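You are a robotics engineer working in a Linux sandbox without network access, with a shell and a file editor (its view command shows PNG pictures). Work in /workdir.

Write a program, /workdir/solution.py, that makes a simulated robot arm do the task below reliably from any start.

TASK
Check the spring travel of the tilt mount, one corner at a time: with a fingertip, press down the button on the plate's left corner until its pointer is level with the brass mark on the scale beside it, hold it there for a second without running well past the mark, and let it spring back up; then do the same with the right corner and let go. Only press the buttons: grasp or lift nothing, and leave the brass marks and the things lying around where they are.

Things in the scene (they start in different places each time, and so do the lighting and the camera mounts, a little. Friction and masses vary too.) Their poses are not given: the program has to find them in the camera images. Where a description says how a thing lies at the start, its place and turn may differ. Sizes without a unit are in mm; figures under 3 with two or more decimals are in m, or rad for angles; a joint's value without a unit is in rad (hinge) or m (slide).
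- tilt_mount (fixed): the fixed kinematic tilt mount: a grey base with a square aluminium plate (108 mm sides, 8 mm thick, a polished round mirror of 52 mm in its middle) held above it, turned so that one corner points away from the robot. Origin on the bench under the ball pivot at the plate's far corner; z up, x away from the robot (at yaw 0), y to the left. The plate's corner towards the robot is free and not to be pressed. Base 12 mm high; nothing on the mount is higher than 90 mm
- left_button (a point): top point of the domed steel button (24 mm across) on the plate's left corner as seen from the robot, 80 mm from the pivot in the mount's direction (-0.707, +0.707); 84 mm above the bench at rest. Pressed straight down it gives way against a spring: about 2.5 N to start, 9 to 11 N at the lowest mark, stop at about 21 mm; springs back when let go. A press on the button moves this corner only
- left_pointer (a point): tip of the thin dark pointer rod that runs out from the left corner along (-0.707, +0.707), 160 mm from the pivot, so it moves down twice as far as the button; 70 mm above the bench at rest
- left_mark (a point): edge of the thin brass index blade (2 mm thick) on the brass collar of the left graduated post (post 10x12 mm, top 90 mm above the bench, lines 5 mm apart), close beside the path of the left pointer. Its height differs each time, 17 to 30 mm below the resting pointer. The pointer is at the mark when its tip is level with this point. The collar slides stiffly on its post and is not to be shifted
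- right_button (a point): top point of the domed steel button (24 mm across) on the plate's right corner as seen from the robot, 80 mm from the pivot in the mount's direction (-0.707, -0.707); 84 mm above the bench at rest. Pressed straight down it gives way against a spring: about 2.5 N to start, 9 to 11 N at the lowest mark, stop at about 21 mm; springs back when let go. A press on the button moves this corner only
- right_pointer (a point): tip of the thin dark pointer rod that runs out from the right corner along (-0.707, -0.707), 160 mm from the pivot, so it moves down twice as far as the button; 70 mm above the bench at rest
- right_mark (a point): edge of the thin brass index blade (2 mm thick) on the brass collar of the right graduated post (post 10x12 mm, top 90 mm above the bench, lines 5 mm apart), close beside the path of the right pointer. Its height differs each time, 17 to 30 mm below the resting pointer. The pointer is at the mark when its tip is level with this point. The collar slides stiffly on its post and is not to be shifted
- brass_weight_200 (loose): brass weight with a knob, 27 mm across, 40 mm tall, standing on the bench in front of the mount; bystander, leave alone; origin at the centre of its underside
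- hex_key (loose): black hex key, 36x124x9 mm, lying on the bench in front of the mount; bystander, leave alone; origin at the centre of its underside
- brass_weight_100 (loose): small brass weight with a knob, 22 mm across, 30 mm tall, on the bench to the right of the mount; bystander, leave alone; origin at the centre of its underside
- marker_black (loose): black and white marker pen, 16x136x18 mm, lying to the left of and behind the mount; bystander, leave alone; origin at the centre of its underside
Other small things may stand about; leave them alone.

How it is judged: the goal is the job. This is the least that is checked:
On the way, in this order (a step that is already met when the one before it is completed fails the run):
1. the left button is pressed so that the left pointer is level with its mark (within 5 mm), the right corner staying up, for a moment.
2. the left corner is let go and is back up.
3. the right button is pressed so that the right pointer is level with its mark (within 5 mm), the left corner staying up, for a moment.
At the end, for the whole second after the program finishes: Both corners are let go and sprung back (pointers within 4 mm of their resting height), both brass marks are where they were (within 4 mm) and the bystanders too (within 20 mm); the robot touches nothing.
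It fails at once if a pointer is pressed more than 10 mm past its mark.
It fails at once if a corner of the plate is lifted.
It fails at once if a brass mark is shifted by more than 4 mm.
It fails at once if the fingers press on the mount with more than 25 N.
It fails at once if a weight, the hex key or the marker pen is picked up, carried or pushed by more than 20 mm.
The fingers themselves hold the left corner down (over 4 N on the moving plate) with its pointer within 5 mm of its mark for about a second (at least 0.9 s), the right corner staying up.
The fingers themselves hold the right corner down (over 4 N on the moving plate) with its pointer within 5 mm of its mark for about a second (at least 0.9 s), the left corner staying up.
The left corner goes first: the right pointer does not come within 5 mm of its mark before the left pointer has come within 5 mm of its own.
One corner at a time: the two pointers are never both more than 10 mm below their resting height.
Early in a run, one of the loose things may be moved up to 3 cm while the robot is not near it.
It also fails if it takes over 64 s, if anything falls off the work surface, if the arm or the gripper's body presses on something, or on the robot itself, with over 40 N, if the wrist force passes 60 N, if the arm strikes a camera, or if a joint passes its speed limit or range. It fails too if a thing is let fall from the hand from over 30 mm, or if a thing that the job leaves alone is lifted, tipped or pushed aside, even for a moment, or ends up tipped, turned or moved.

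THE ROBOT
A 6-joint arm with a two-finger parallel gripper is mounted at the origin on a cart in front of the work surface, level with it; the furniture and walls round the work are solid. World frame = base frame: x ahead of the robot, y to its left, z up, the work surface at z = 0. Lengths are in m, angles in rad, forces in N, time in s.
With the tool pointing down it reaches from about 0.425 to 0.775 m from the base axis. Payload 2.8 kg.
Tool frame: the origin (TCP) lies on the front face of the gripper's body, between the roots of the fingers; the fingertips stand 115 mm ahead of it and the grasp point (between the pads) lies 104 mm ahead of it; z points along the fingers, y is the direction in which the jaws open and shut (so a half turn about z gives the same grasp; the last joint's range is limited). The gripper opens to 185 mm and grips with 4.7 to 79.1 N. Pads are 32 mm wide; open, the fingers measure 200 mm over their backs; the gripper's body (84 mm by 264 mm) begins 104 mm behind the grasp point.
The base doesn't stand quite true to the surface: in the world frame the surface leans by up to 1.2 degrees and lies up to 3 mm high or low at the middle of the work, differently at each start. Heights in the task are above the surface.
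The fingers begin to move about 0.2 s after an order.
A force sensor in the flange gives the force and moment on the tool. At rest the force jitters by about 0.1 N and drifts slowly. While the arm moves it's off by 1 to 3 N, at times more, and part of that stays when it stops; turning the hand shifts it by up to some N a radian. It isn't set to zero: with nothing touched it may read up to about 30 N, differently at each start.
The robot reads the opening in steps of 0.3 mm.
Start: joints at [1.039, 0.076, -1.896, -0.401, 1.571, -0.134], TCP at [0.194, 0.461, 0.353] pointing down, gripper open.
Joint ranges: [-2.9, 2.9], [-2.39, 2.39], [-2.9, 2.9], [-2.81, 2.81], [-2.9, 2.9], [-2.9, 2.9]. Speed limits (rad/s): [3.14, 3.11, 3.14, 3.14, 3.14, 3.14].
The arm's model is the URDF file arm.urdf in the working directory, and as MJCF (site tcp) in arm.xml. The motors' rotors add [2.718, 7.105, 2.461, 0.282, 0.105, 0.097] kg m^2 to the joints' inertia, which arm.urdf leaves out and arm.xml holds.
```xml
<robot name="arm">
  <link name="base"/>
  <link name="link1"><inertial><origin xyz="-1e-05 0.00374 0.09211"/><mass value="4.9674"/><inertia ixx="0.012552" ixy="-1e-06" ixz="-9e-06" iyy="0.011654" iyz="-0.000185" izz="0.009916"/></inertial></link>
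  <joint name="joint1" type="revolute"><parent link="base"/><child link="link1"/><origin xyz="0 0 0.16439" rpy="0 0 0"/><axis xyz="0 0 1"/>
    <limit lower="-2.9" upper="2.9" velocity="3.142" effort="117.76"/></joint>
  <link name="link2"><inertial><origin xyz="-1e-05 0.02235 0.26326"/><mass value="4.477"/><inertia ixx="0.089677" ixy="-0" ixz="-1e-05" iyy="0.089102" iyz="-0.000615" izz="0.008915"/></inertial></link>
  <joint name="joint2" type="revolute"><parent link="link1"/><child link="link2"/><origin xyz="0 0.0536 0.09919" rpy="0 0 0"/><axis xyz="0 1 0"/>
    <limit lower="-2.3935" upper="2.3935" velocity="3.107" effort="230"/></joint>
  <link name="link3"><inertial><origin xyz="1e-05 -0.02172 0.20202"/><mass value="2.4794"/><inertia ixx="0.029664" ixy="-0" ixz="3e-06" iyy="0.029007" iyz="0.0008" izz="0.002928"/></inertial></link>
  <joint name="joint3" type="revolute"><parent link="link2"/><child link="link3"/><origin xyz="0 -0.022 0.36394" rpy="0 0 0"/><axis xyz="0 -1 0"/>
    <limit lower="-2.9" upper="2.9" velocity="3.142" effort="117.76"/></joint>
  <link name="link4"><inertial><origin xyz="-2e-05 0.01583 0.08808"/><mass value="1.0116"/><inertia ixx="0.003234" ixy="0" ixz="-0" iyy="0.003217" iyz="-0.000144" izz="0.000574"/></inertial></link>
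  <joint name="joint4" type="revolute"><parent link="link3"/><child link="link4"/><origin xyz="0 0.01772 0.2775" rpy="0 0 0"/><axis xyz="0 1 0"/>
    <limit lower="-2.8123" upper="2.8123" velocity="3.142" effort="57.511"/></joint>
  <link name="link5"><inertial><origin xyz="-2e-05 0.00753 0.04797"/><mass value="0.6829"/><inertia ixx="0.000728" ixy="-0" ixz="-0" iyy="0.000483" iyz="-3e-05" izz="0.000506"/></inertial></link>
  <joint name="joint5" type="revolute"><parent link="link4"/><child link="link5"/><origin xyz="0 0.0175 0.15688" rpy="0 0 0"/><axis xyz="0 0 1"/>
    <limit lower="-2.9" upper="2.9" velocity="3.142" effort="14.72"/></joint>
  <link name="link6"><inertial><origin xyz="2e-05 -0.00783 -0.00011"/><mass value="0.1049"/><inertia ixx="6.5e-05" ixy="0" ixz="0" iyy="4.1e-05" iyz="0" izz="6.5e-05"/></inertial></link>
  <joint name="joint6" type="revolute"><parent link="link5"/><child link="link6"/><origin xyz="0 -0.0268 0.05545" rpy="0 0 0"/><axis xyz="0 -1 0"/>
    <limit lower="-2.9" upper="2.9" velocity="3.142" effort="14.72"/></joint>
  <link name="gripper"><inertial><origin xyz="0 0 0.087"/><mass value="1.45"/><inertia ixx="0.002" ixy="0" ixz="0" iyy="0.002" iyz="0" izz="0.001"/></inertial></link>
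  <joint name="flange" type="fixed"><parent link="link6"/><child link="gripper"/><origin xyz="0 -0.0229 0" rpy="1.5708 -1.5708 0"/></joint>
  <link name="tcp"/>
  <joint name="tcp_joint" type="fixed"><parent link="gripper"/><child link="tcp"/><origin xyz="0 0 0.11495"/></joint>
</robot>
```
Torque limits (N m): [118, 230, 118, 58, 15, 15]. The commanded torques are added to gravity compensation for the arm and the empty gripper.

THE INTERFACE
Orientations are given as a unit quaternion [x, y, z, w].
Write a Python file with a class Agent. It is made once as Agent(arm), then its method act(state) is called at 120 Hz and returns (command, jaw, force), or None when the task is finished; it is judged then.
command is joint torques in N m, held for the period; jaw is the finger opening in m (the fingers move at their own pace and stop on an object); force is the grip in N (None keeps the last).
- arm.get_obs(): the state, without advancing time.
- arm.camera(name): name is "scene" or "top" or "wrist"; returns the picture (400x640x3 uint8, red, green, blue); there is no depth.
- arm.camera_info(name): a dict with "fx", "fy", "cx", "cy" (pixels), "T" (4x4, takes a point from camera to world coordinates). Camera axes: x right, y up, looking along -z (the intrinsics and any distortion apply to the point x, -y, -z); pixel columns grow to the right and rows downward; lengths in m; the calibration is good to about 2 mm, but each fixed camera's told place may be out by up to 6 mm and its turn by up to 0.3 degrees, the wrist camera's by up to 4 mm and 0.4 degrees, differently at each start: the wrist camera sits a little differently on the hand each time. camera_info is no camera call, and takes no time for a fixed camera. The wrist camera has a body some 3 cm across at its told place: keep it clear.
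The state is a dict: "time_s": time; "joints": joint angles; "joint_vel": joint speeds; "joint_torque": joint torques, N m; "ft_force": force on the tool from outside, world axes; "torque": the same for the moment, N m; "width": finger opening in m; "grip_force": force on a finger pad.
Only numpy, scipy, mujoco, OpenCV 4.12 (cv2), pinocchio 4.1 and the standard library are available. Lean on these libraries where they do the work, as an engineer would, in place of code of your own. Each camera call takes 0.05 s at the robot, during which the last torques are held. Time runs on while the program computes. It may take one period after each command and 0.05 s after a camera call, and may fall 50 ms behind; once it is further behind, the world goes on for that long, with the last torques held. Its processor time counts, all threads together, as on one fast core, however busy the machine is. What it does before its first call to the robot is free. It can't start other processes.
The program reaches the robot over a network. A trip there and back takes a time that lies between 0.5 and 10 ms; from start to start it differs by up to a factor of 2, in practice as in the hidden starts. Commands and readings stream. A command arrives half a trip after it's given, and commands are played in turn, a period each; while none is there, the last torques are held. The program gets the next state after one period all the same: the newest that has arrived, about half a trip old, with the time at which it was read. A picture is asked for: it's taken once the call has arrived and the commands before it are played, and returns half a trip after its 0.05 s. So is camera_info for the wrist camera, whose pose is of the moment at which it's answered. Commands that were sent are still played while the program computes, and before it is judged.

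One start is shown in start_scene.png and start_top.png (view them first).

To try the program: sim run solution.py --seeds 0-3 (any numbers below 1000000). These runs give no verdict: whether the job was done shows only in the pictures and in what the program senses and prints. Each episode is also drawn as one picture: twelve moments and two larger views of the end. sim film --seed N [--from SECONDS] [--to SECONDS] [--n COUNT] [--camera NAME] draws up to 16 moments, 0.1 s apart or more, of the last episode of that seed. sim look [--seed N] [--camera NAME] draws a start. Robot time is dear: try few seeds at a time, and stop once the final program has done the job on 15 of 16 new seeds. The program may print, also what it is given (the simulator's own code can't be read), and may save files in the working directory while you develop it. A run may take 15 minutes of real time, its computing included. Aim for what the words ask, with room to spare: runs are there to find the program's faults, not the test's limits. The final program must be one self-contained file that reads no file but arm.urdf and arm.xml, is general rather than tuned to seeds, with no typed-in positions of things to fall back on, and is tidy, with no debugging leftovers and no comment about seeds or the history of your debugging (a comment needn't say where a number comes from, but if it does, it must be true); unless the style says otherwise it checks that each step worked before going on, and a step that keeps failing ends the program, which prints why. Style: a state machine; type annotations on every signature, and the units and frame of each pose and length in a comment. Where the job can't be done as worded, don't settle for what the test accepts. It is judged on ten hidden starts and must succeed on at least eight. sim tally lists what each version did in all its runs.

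View /workdir/start_scene.png

View /workdir/start_top.png

```bash
cd /workdir; ls -la; cat arm.xml; sim --help; sim run --help; sim look --help; sim film --help; nproc
```

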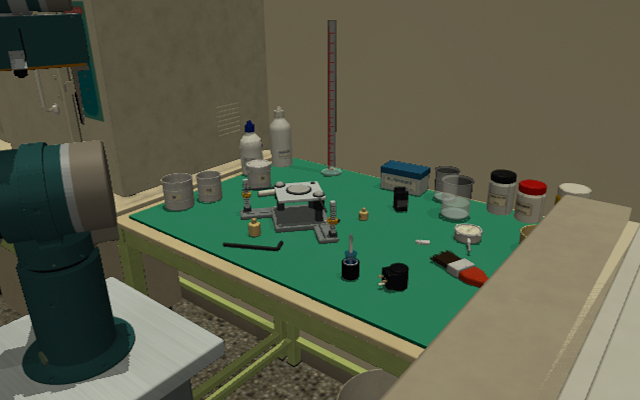

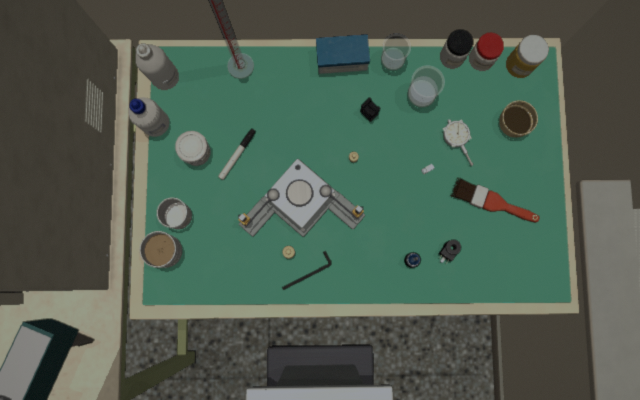

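```text
total 616
drwxr-xr-x  3 agent agent   4096 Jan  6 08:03 .
drwxr-xr-x 23 root  root    4096 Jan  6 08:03 ..
-rw-r--r--  1 agent agent   3038 Jan  1  1970 arm.urdf
-rw-r--r--  1 agent agent   2077 Jan  1  1970 arm.xml
drwxr-xr-x  2 agent agent   4096 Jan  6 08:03 pics
-rw-r--r--  1 agent agent 315705 Jan  1  1970 start_scene.png
-rw-r--r--  1 agent agent 287331 Jan  1  1970 start_top.png
<mujoco model="arm">
  <compiler angle="radian" eulerseq="XYZ"/>
  <worldbody>
    <body name="link1" pos="0 0 0.16439" euler="0 0 0">
      <joint name="joint1" axis="0 0 1" range="-2.9 2.9" armature="2.72"/>
      <inertial pos="-1e-05 0.00374 0.09211" mass="4.9674" fullinertia="0.012552 0.011654 0.009916 -1e-06 -9e-06 -0.000185"/>
      <body name="link2" pos="0 0.0536 0.09919" euler="0 0 0">
        <joint name="joint2" axis="0 1 0" range="-2.3935 2.3935" armature="7.1"/>
        <inertial pos="-1e-05 0.02235 0.26326" mass="4.477" fullinertia="0.089677 0.089102 0.008915 -0 -1e-05 -0.000615"/>
        <body name="link3" pos="0 -0.022 0.36394" euler="0 0 0">
          <joint name="joint3" axis="0 -1 0" range="-2.9 2.9" armature="2.46"/>
          <inertial pos="1e-05 -0.02172 0.20202" mass="2.4794" fullinertia="0.029664 0.029007 0.002928 -0 3e-06 0.0008"/>
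          <body name="link4" pos="0 0.01772 0.2775" euler="0 0 0">
            <joint name="joint4" axis="0 1 0" range="-2.8123 2.8123" armature="0.282"/>
            <inertial pos="-2e-05 0.01583 0.08808" mass="1.0116" fullinertia="0.003234 0.003217 0.000574 0 -0 -0.000144"/>
            <body name="link5" pos="0 0.0175 0.15688" euler="0 0 0">
              <joint name="joint5" axis="0 0 1" range="-2.9 2.9" armature="0.105"/>
              <inertial pos="-2e-05 0.00753 0.04797" mass="0.6829" fullinertia="0.000728 0.000483 0.000506 -0 -0 -3e-05"/>
              <body name="link6" pos="0 -0.0268 0.05545" euler="0 0 0">
                <joint name="joint6" axis="0 -1 0" range="-2.9 2.9" armature="0.0966"/>
                <inertial pos="2e-05 -0.00783 -0.00011" mass="0.1049" fullinertia="6.5e-05 4.1e-05 6.5e-05 0 0 0"/>
                <body name="gripper" pos="0 -0.0229 0" euler="1.5708 -1.5708 0">
                  <inertial pos="0 0 0.087" mass="1.45" diaginertia="0.002 0.002 0.001"/>
                  <site name="tcp" pos="0 0 0.11495"/>
                </body>
              </body>
            </body>
          </body>
        </body>
      </body>
    </body>
  </worldbody>
</mujoco>usage: sim [-h] {run,look,film,tally} ...

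positional arguments:
  {run,look,film,tally}

options:
  -h, --help            show this help message and exit
usage: sim run [-h] [--seeds SEEDS] [--film] program

positional arguments:
  program

options:
  -h, --help     show this help message and exit
  --seeds SEEDS
  --film
usage: sim look [-h] [--seed SEED] [--camera CAMERA]

options:
  -h, --help       show this help message and exit
  --seed SEED
  --camera CAMERA
usage: sim film [-h] [--seed SEED] [--from START] [--to STOP] [--n N]
                [--camera CAMERA]

options:
  -h, --help       show this help message and exit
  --seed SEED
  --from START
  --to STOP
  --n N
  --camera CAMERA
4
```

```bash
cd /workdir; sim look --seed 0 --camera wrist; sim look --seed 1 --camera top; sim look --seed 2 --camera top; ls pics; python -c "
import cv2
a=cv2.imread('start_top.png')[130:290,220:400]; b=cv2.imread('start_scene.png')[160:270,220:370]
cv2.imwrite('pics/z1.png',cv2.resize(a,None,fx=5,fy=5,interpolation=cv2.INTER_CUBIC));cv2.imwrite('pics/z2.png',cv2.resize(b,None,fx=6,fy=6,interpolation=cv2.INTER_CUBIC))"
```

View /workdir/pics/z1.png

View /workdir/pics/z2.png

```text
picture: /workdir/pics/look_1.png
picture: /workdir/pics/look_2.png
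picture: /workdir/pics/look_3.png
look_1.png
look_2.png
look_3.png
```

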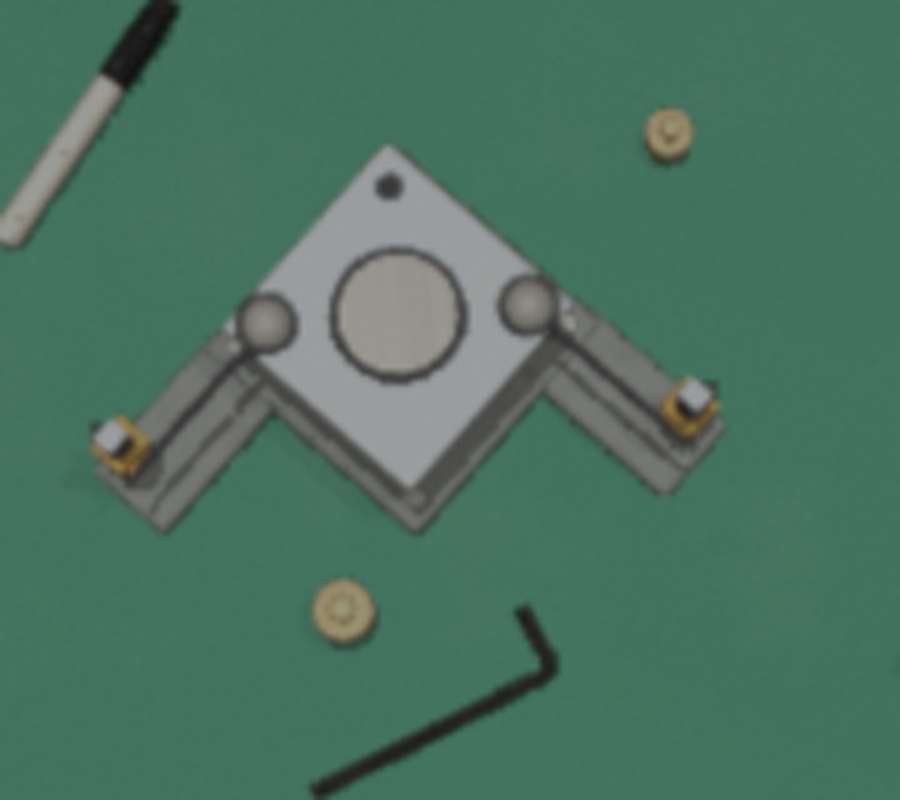

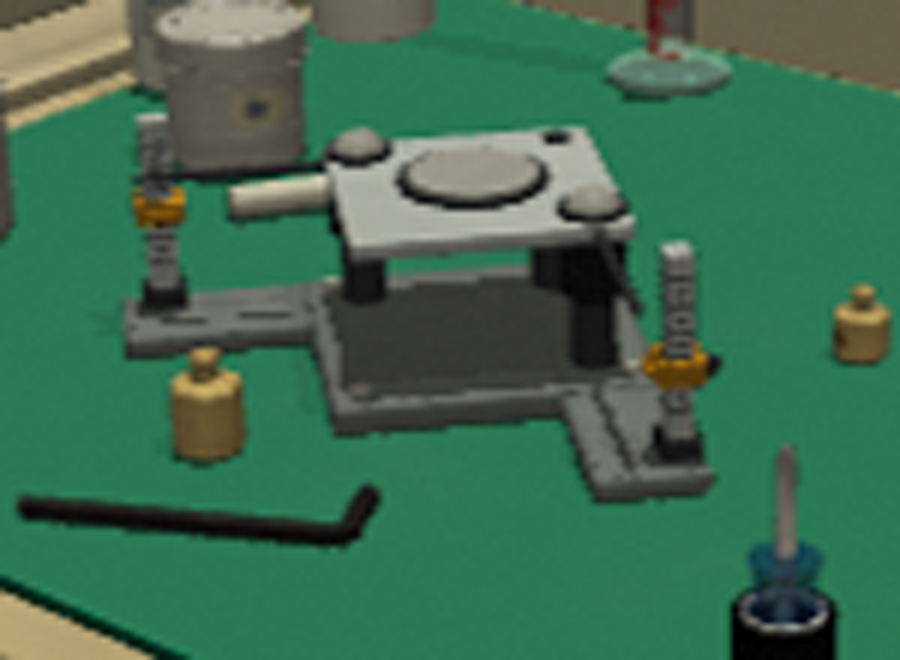

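View /workdir/pics/look_1.png

View /workdir/pics/look_2.png

View /workdir/pics/look_3.png

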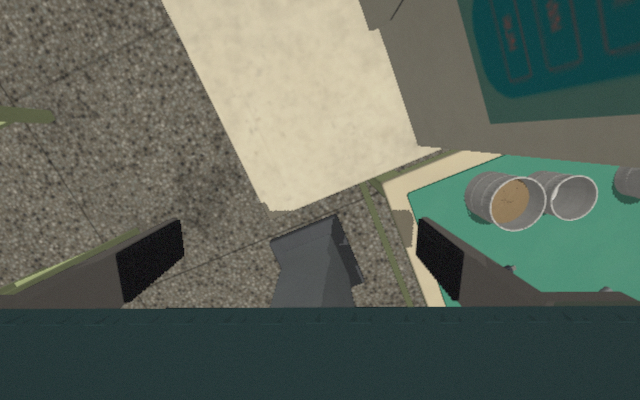

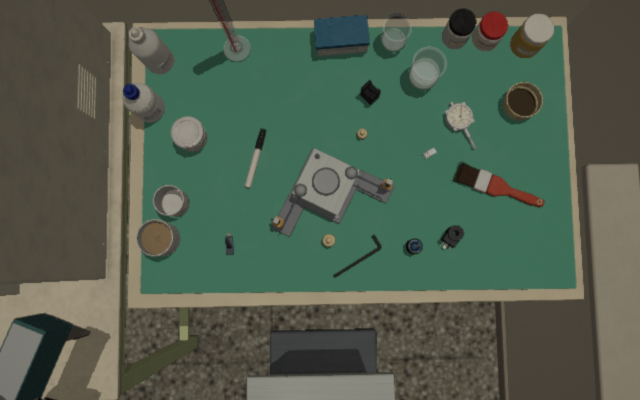

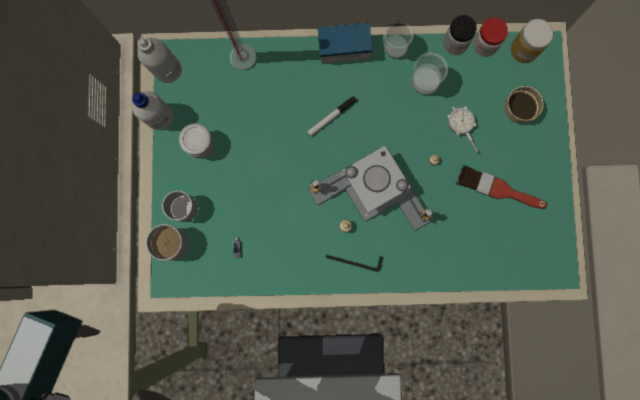

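```bash
cd /workdir; mkdir -p dev data; cat > dev/grab.py <<'E'
import pickle, time, numpy as np
class Agent:
    def __init__(s, arm):
        s.arm=arm
    def act(s, st):
        d={'st':st}
        for n in ('top','scene','wrist'):
            d[n]=(s.arm.camera(n), s.arm.camera_info(n))
        np.set_printoptions(precision=4,suppress=True)
        print(st); 
        for n in ('top','scene','wrist'): print(n,d[n][1])
        pickle.dump(d,open('/workdir/data/start_%d.pkl'%(time.time()*1000),'wb'))
        return None
E
sim run dev/grab.py --seeds 0-5 | head -120; ls data pics
```

```text
seed 0: ran (1.47 s)
  peaks (forces smoothed over 0.04 s; joint_speed as a share of its limit): {'wrist_N': 0.04, 'joint_speed': 0.0}
  printed:
    {'time_s': 0.0, 'joints': array([ 1.039 ,  0.0767, -1.8964, -0.4005,  1.5708, -0.134 ]), 'joint_vel': array([ 0.0009, -0.0005, -0.0019, -0.0008, -0.0015, -0.0001]), 'joint_torque': array([ -0.0446, -20.679 ,  18.0067,  -5.4107,  -0.0203,   0.0151]), 'ft_force': array([  3.5505,   6.6531, -11.133 ]), 'torque': array([ 0.1603, -0.2058, -0.0713]), 'grip_force': 0.0, 'width': 0.18443700000000002}
    top {'fx': 623.9903568839416, 'fy': 623.9903568839416, 'cx': 332.3244301699438, 'cy': 195.7307464668354, 'T': array([[ 0.0026,  0.9908, -0.135 ,  0.3815],
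           [-1.    ,  0.0014, -0.0093, -0.0223],
           [-0.0091,  0.135 ,  0.9908,  1.3839],
           [ 0.    ,  0.    ,  0.    ,  1.    ]])}
    scene {'fx': 506.4524604682321, 'fy': 506.4524604682321, 'cx': 315.06112585628813, 'cy': 202.68310622378888, 'T': array([[ 0.6102,  0.2952, -0.7352, -0.2825],
           [-0.7912,  0.1803, -0.5843, -0.6911],
           [-0.0399,  0.9383,  0.3436,  0.4617],
           [ 0.    ,  0.    ,  0.    ,  1.    ]])}
    wrist {'fx': 277.9197307880833, 'fy': 277.9197307880833, 'cx': 323.00732620373986, 'cy': 202.15868418028208, 'T': array([[ 0.9222,  0.3768,  0.0874,  0.2399],
           [-0.3868,  0.8985,  0.2078,  0.5204],
           [-0.0003, -0.2254,  0.9743,  0.4482],
           [ 0.    ,  0.    ,  0.    ,  1.    ]])}
seed 1: ran (1.48 s)
  peaks (forces smoothed over 0.04 s; joint_speed as a share of its limit): {'wrist_N': 0.05, 'joint_speed': 0.0}
  printed:
    {'time_s': 0.0, 'joints': array([ 1.039 ,  0.0767, -1.8964, -0.4005,  1.5708, -0.134 ]), 'joint_vel': array([-0.0003,  0.0004, -0.0016, -0.0001,  0.002 ,  0.0015]), 'joint_torque': array([ -0.3069, -20.2665,  18.1527,  -5.432 ,   0.0075,   0.035 ]), 'ft_force': array([ 0.9435, -6.4645, -2.8741]), 'torque': array([-0.0648,  0.0292, -0.0786]), 'grip_force': 0.0, 'width': 0.18443700000000002}
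    top {'fx': 623.9903568839416, 'fy': 623.9903568839416, 'cx': 332.3244301699438, 'cy': 195.7307464668354, 'T': array([[-0.0191,  0.9953, -0.0944,  0.4036],
           [-0.9998, -0.0185,  0.0077, -0.0161],
           [ 0.006 ,  0.0945,  0.9955,  1.379 ],
           [ 0.    ,  0.    ,  0.    ,  1.    ]])}
    scene {'fx': 506.4524604682321, 'fy': 506.4524604682321, 'cx': 315.06112585628813, 'cy': 202.68310622378888, 'T': array([[ 0.6152,  0.2936, -0.7316, -0.2586],
           [-0.7882,  0.2134, -0.5772, -0.667 ],
           [-0.0133,  0.9318,  0.3627,  0.4828],
           [ 0.    ,  0.    ,  0.    ,  1.    ]])}
    wrist {'fx': 277.9197307880833, 'fy': 277.9197307880833, 'cx': 323.00732620373986, 'cy': 202.15868418028208, 'T': array([[ 0.9222,  0.3768,  0.0874,  0.2399],
           [-0.3868,  0.8985,  0.2077,  0.5204],
           [-0.0003, -0.2254,  0.9743,  0.4483],
           [ 0.    ,  0.    ,  0.    ,  1.    ]])}
seed 2: ran (1.47 s)
  peaks (forces smoothed over 0.04 s; joint_speed as a share of its limit): {'wrist_N': 0.06, 'joint_speed': 0.0}
  printed:
    {'time_s': 0.0, 'joints': array([ 1.039 ,  0.0768, -1.8964, -0.4005,  1.5708, -0.134 ]), 'joint_vel': array([-0.0006, -0.0008,  0.0011,  0.0007,  0.0011, -0.0014]), 'joint_torque': array([  0.021 , -20.8669,  17.975 ,  -5.4041,  -0.0134,  -0.0272]), 'ft_force': array([-0.267 , -2.3631, -9.5865]), 'torque': array([ 0.0891,  0.1277, -0.0332]), 'grip_force': 0.0, 'width': 0.18443700000000002}
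    top {'fx': 623.9903568839416, 'fy': 623.9903568839416, 'cx': 332.3244301699438, 'cy': 195.7307464668354, 'T': array([[-0.0292,  0.9904, -0.135 ,  0.3621],
           [-0.9994, -0.0317, -0.0165, -0.0446],
           [-0.0206,  0.1345,  0.9907,  1.4041],
           [ 0.    ,  0.    ,  0.    ,  1.    ]])}
    scene {'fx': 506.4524604682321, 'fy': 506.4524604682321, 'cx': 315.06112585628813, 'cy': 202.68310622378888, 'T': array([[ 0.6167,  0.2759, -0.7372, -0.289 ],
           [-0.7872,  0.209 , -0.5803, -0.6927],
           [-0.006 ,  0.9382,  0.3461,  0.462 ],
           [ 0.    ,  0.    ,  0.    ,  1.    ]])}
    wrist {'fx': 277.9197307880833, 'fy': 277.9197307880833, 'cx': 323.00732620373986, 'cy': 202.15868418028208, 'T': array([[ 0.9222,  0.3768,  0.0874,  0.2399],
           [-0.3868,  0.8985,  0.2078,  0.5204],
           [-0.0003, -0.2254,  0.9743,  0.4482],
           [ 0.    ,  0.    ,  0.    ,  1.    ]])}
seed 3: ran (1.47 s)
  peaks (forces smoothed over 0.04 s; joint_speed as a share of its limit): {'wrist_N': 0.05, 'joint_speed': 0.0}
  printed:
    {'time_s': 0.0, 'joints': array([ 1.039 ,  0.0768, -1.8964, -0.4005,  1.5708, -0.134 ]), 'joint_vel': array([-0.0009,  0.0009,  0.0002,  0.001 , -0.0004, -0.001 ]), 'joint_torque': array([  0.3722, -20.9549,  17.9547,  -5.3582,   0.037 ,  -0.0052]), 'ft_force': array([3.1774, 0.0741, 0.4664]), 'torque': array([-0.0002, -0.0422, -0.0178]), 'grip_force': 0.0, 'width': 0.18443700000000002}
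    top {'fx': 623.9903568839416, 'fy': 623.9903568839416, 'cx': 332.3244301699438, 'cy': 195.7307464668354, 'T': array([[-0.0123,  0.9904, -0.138 ,  0.3546],
           [-0.9999, -0.0136, -0.0083, -0.0336],
           [-0.0101,  0.1379,  0.9904,  1.3944],
           [ 0.    ,  0.    ,  0.    ,  1.    ]])}
    scene {'fx': 506.4524604682321, 'fy': 506.4524604682321, 'cx': 315.06112585628813, 'cy': 202.68310622378888, 'T': array([[ 0.6363,  0.2361, -0.7344, -0.2871],
           [-0.7707,  0.2358, -0.5919, -0.6773],
           [ 0.0334,  0.9427,  0.332 ,  0.4564],
           [ 0.    ,  0.    ,  0.    ,  1.    ]])}
    wrist {'fx': 277.9197307880833, 'fy': 277.9197307880833, 'cx': 323.00732620373986, 'cy': 202.15868418028208, 'T': array([[ 0.9222,  0.3768,  0.0874,  0.2399],
           [-0.3868,  0.8985,  0.2078,  0.5204],
           [-0.0002, -0.2254,  0.9743,  0.4482],
           [ 0.    ,  0.    ,  0.    ,  1.    ]])}
seed 4: ran (1.47 s)
  peaks (forces smoothed over 0.04 s; joint_speed as a share of its limit): {'wrist_N': 0.05, 'joint_speed': 0.0}
  printed:
    {'time_s': 0.0, 'joints': array([ 1.039 ,  0.0767, -1.8964, -0.4005,  1.5708, -0.134 ]), 'joint_vel': array([-0.0002,  0.0005, -0.0005, -0.0008, -0.0008,  0.0004]), 'joint_torque': array([ -0.2078, -20.3394,  18.1231,  -5.4227,  -0.0549,  -0.0208]), 'ft_force': array([-8.0063, -0.7487, -2.3764]), 'torque': array([ 0.0049,  0.2481, -0.0857]), 'grip_force': 0.0, 'width': 0.18443700000000002}
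    top {'fx': 623.9903568839416, 'fy': 623.9903568839416, 'cx': 332.3244301699438, 'cy': 195.7307464668354, 'T': array([[-0.0326,  0.9916, -0.1255,  0.3991],
           [-0.9994, -0.0313,  0.0124, -0.0145],
           [ 0.0084,  0.1259,  0.992 ,  1.378 ],
           [ 0.    ,  0.    ,  0.    ,  1.    ]])}
    scene {'fx': 506.4524604682321, 'fy': 506.4524604682321, 'cx': 315.06112585628813, 'cy': 202.68310622378888, 'T': array([[ 0.6119,  0.3062, -0.7292, -0.2654],
           [-0.7909,  0.2367, -0.5643, -0.662 ],
           [-0.0002,  0.9221,  0.387 ,  0.5053],
           [ 0.    ,  0.    ,  0.    ,  1.    ]])}
    wrist {'fx': 277.9197307880833, 'fy': 277.9197307880833, 'cx': 323.00732620373986, 'cy': 202.15868418028208, 'T': array([[ 0.9222,  0.3768,  0.0874,  0.2399],
           [-0.3868,  0.8985,  0.2077,  0.5204],
           [-0.0003, -0.2254,  0.9743,  0.4483],
           [ 0.    ,  0.    ,  0.    ,  1.    ]])}
seed 5: ran (1.47 s)
  peaks (forces smoothed over 0.04 s; joint_speed as a share of its limit): {'wrist_N': 0.05, 'joint_speed': 0.0}
  printed:
    {'time_s': 0.0, 'joints': array([ 1.039 ,  0.0767, -1.8964, -0.4005,  1.5708, -0.134 ]), 'joint_vel': array([ 0.0005,  0.002 , -0.0009, -0.0016,  0.0006, -0.0001]), 'joint_torque': array([ -0.0805, -20.9854,  17.922 ,  -5.3706,  -0.0663,   0.0175]), 'ft_force': array([ 1.4513, -7.7995, -1.5508]), 'torque': array([-0.4715, -0.153 ,  0.3225]), 'grip_force': 0.0, 'width': 0.18443700000000002}
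    top {'fx': 623.9903568839416, 'fy': 623.9903568839416, 'cx': 332.3244301699438, 'cy': 195.7307464668354, 'T': array([[-0.0197,  0.9896, -0.1425,  0.3579],
           [-0.9997, -0.0218, -0.0128, -0.0433],
           [-0.0158,  0.1422,  0.9897,  1.4023],
           [ 0.    ,  0.    ,  0.    ,  1.    ]])}
    scene {'fx': 506.4524604682321, 'fy': 506.4524604682321, 'cx': 315.06112585628813, 'cy': 202.68310622378888, 'T': array([[ 0.6048,  0.2709, -0.7489, -0.2756],
           [-0.7959,  0.174 , -0.5799, -0.6662],
           [-0.0269,  0.9467,  0.3209,  0.4559],
           [ 0.    ,  0.    ,  0.    ,  1.    ]])}
    wrist {'fx': 277.9197307880833, 'fy': 277.9197307880833, 'cx': 323.00732620373986, 'cy': 202.15868418028208, 'T': array([[ 0.9222,  0.3768,  0.0874,  0.2399],
           [-0.3868,  0.8985,  0.2078,  0.5204],
           [-0.0003, -0.2254,  0.9743,  0.4482],
           [ 0.    ,  0.    ,  0.    ,  1.    ]])}
6 run
data:
start_1799222642401.pkl
start_1799222643006.pkl
start_1799222644431.pkl
start_1799222644593.pkl
start_1799222648557.pkl
start_1799222649176.pkl

pics:
look_1.png
look_2.png
look_3.png
z1.png
z2.png
```

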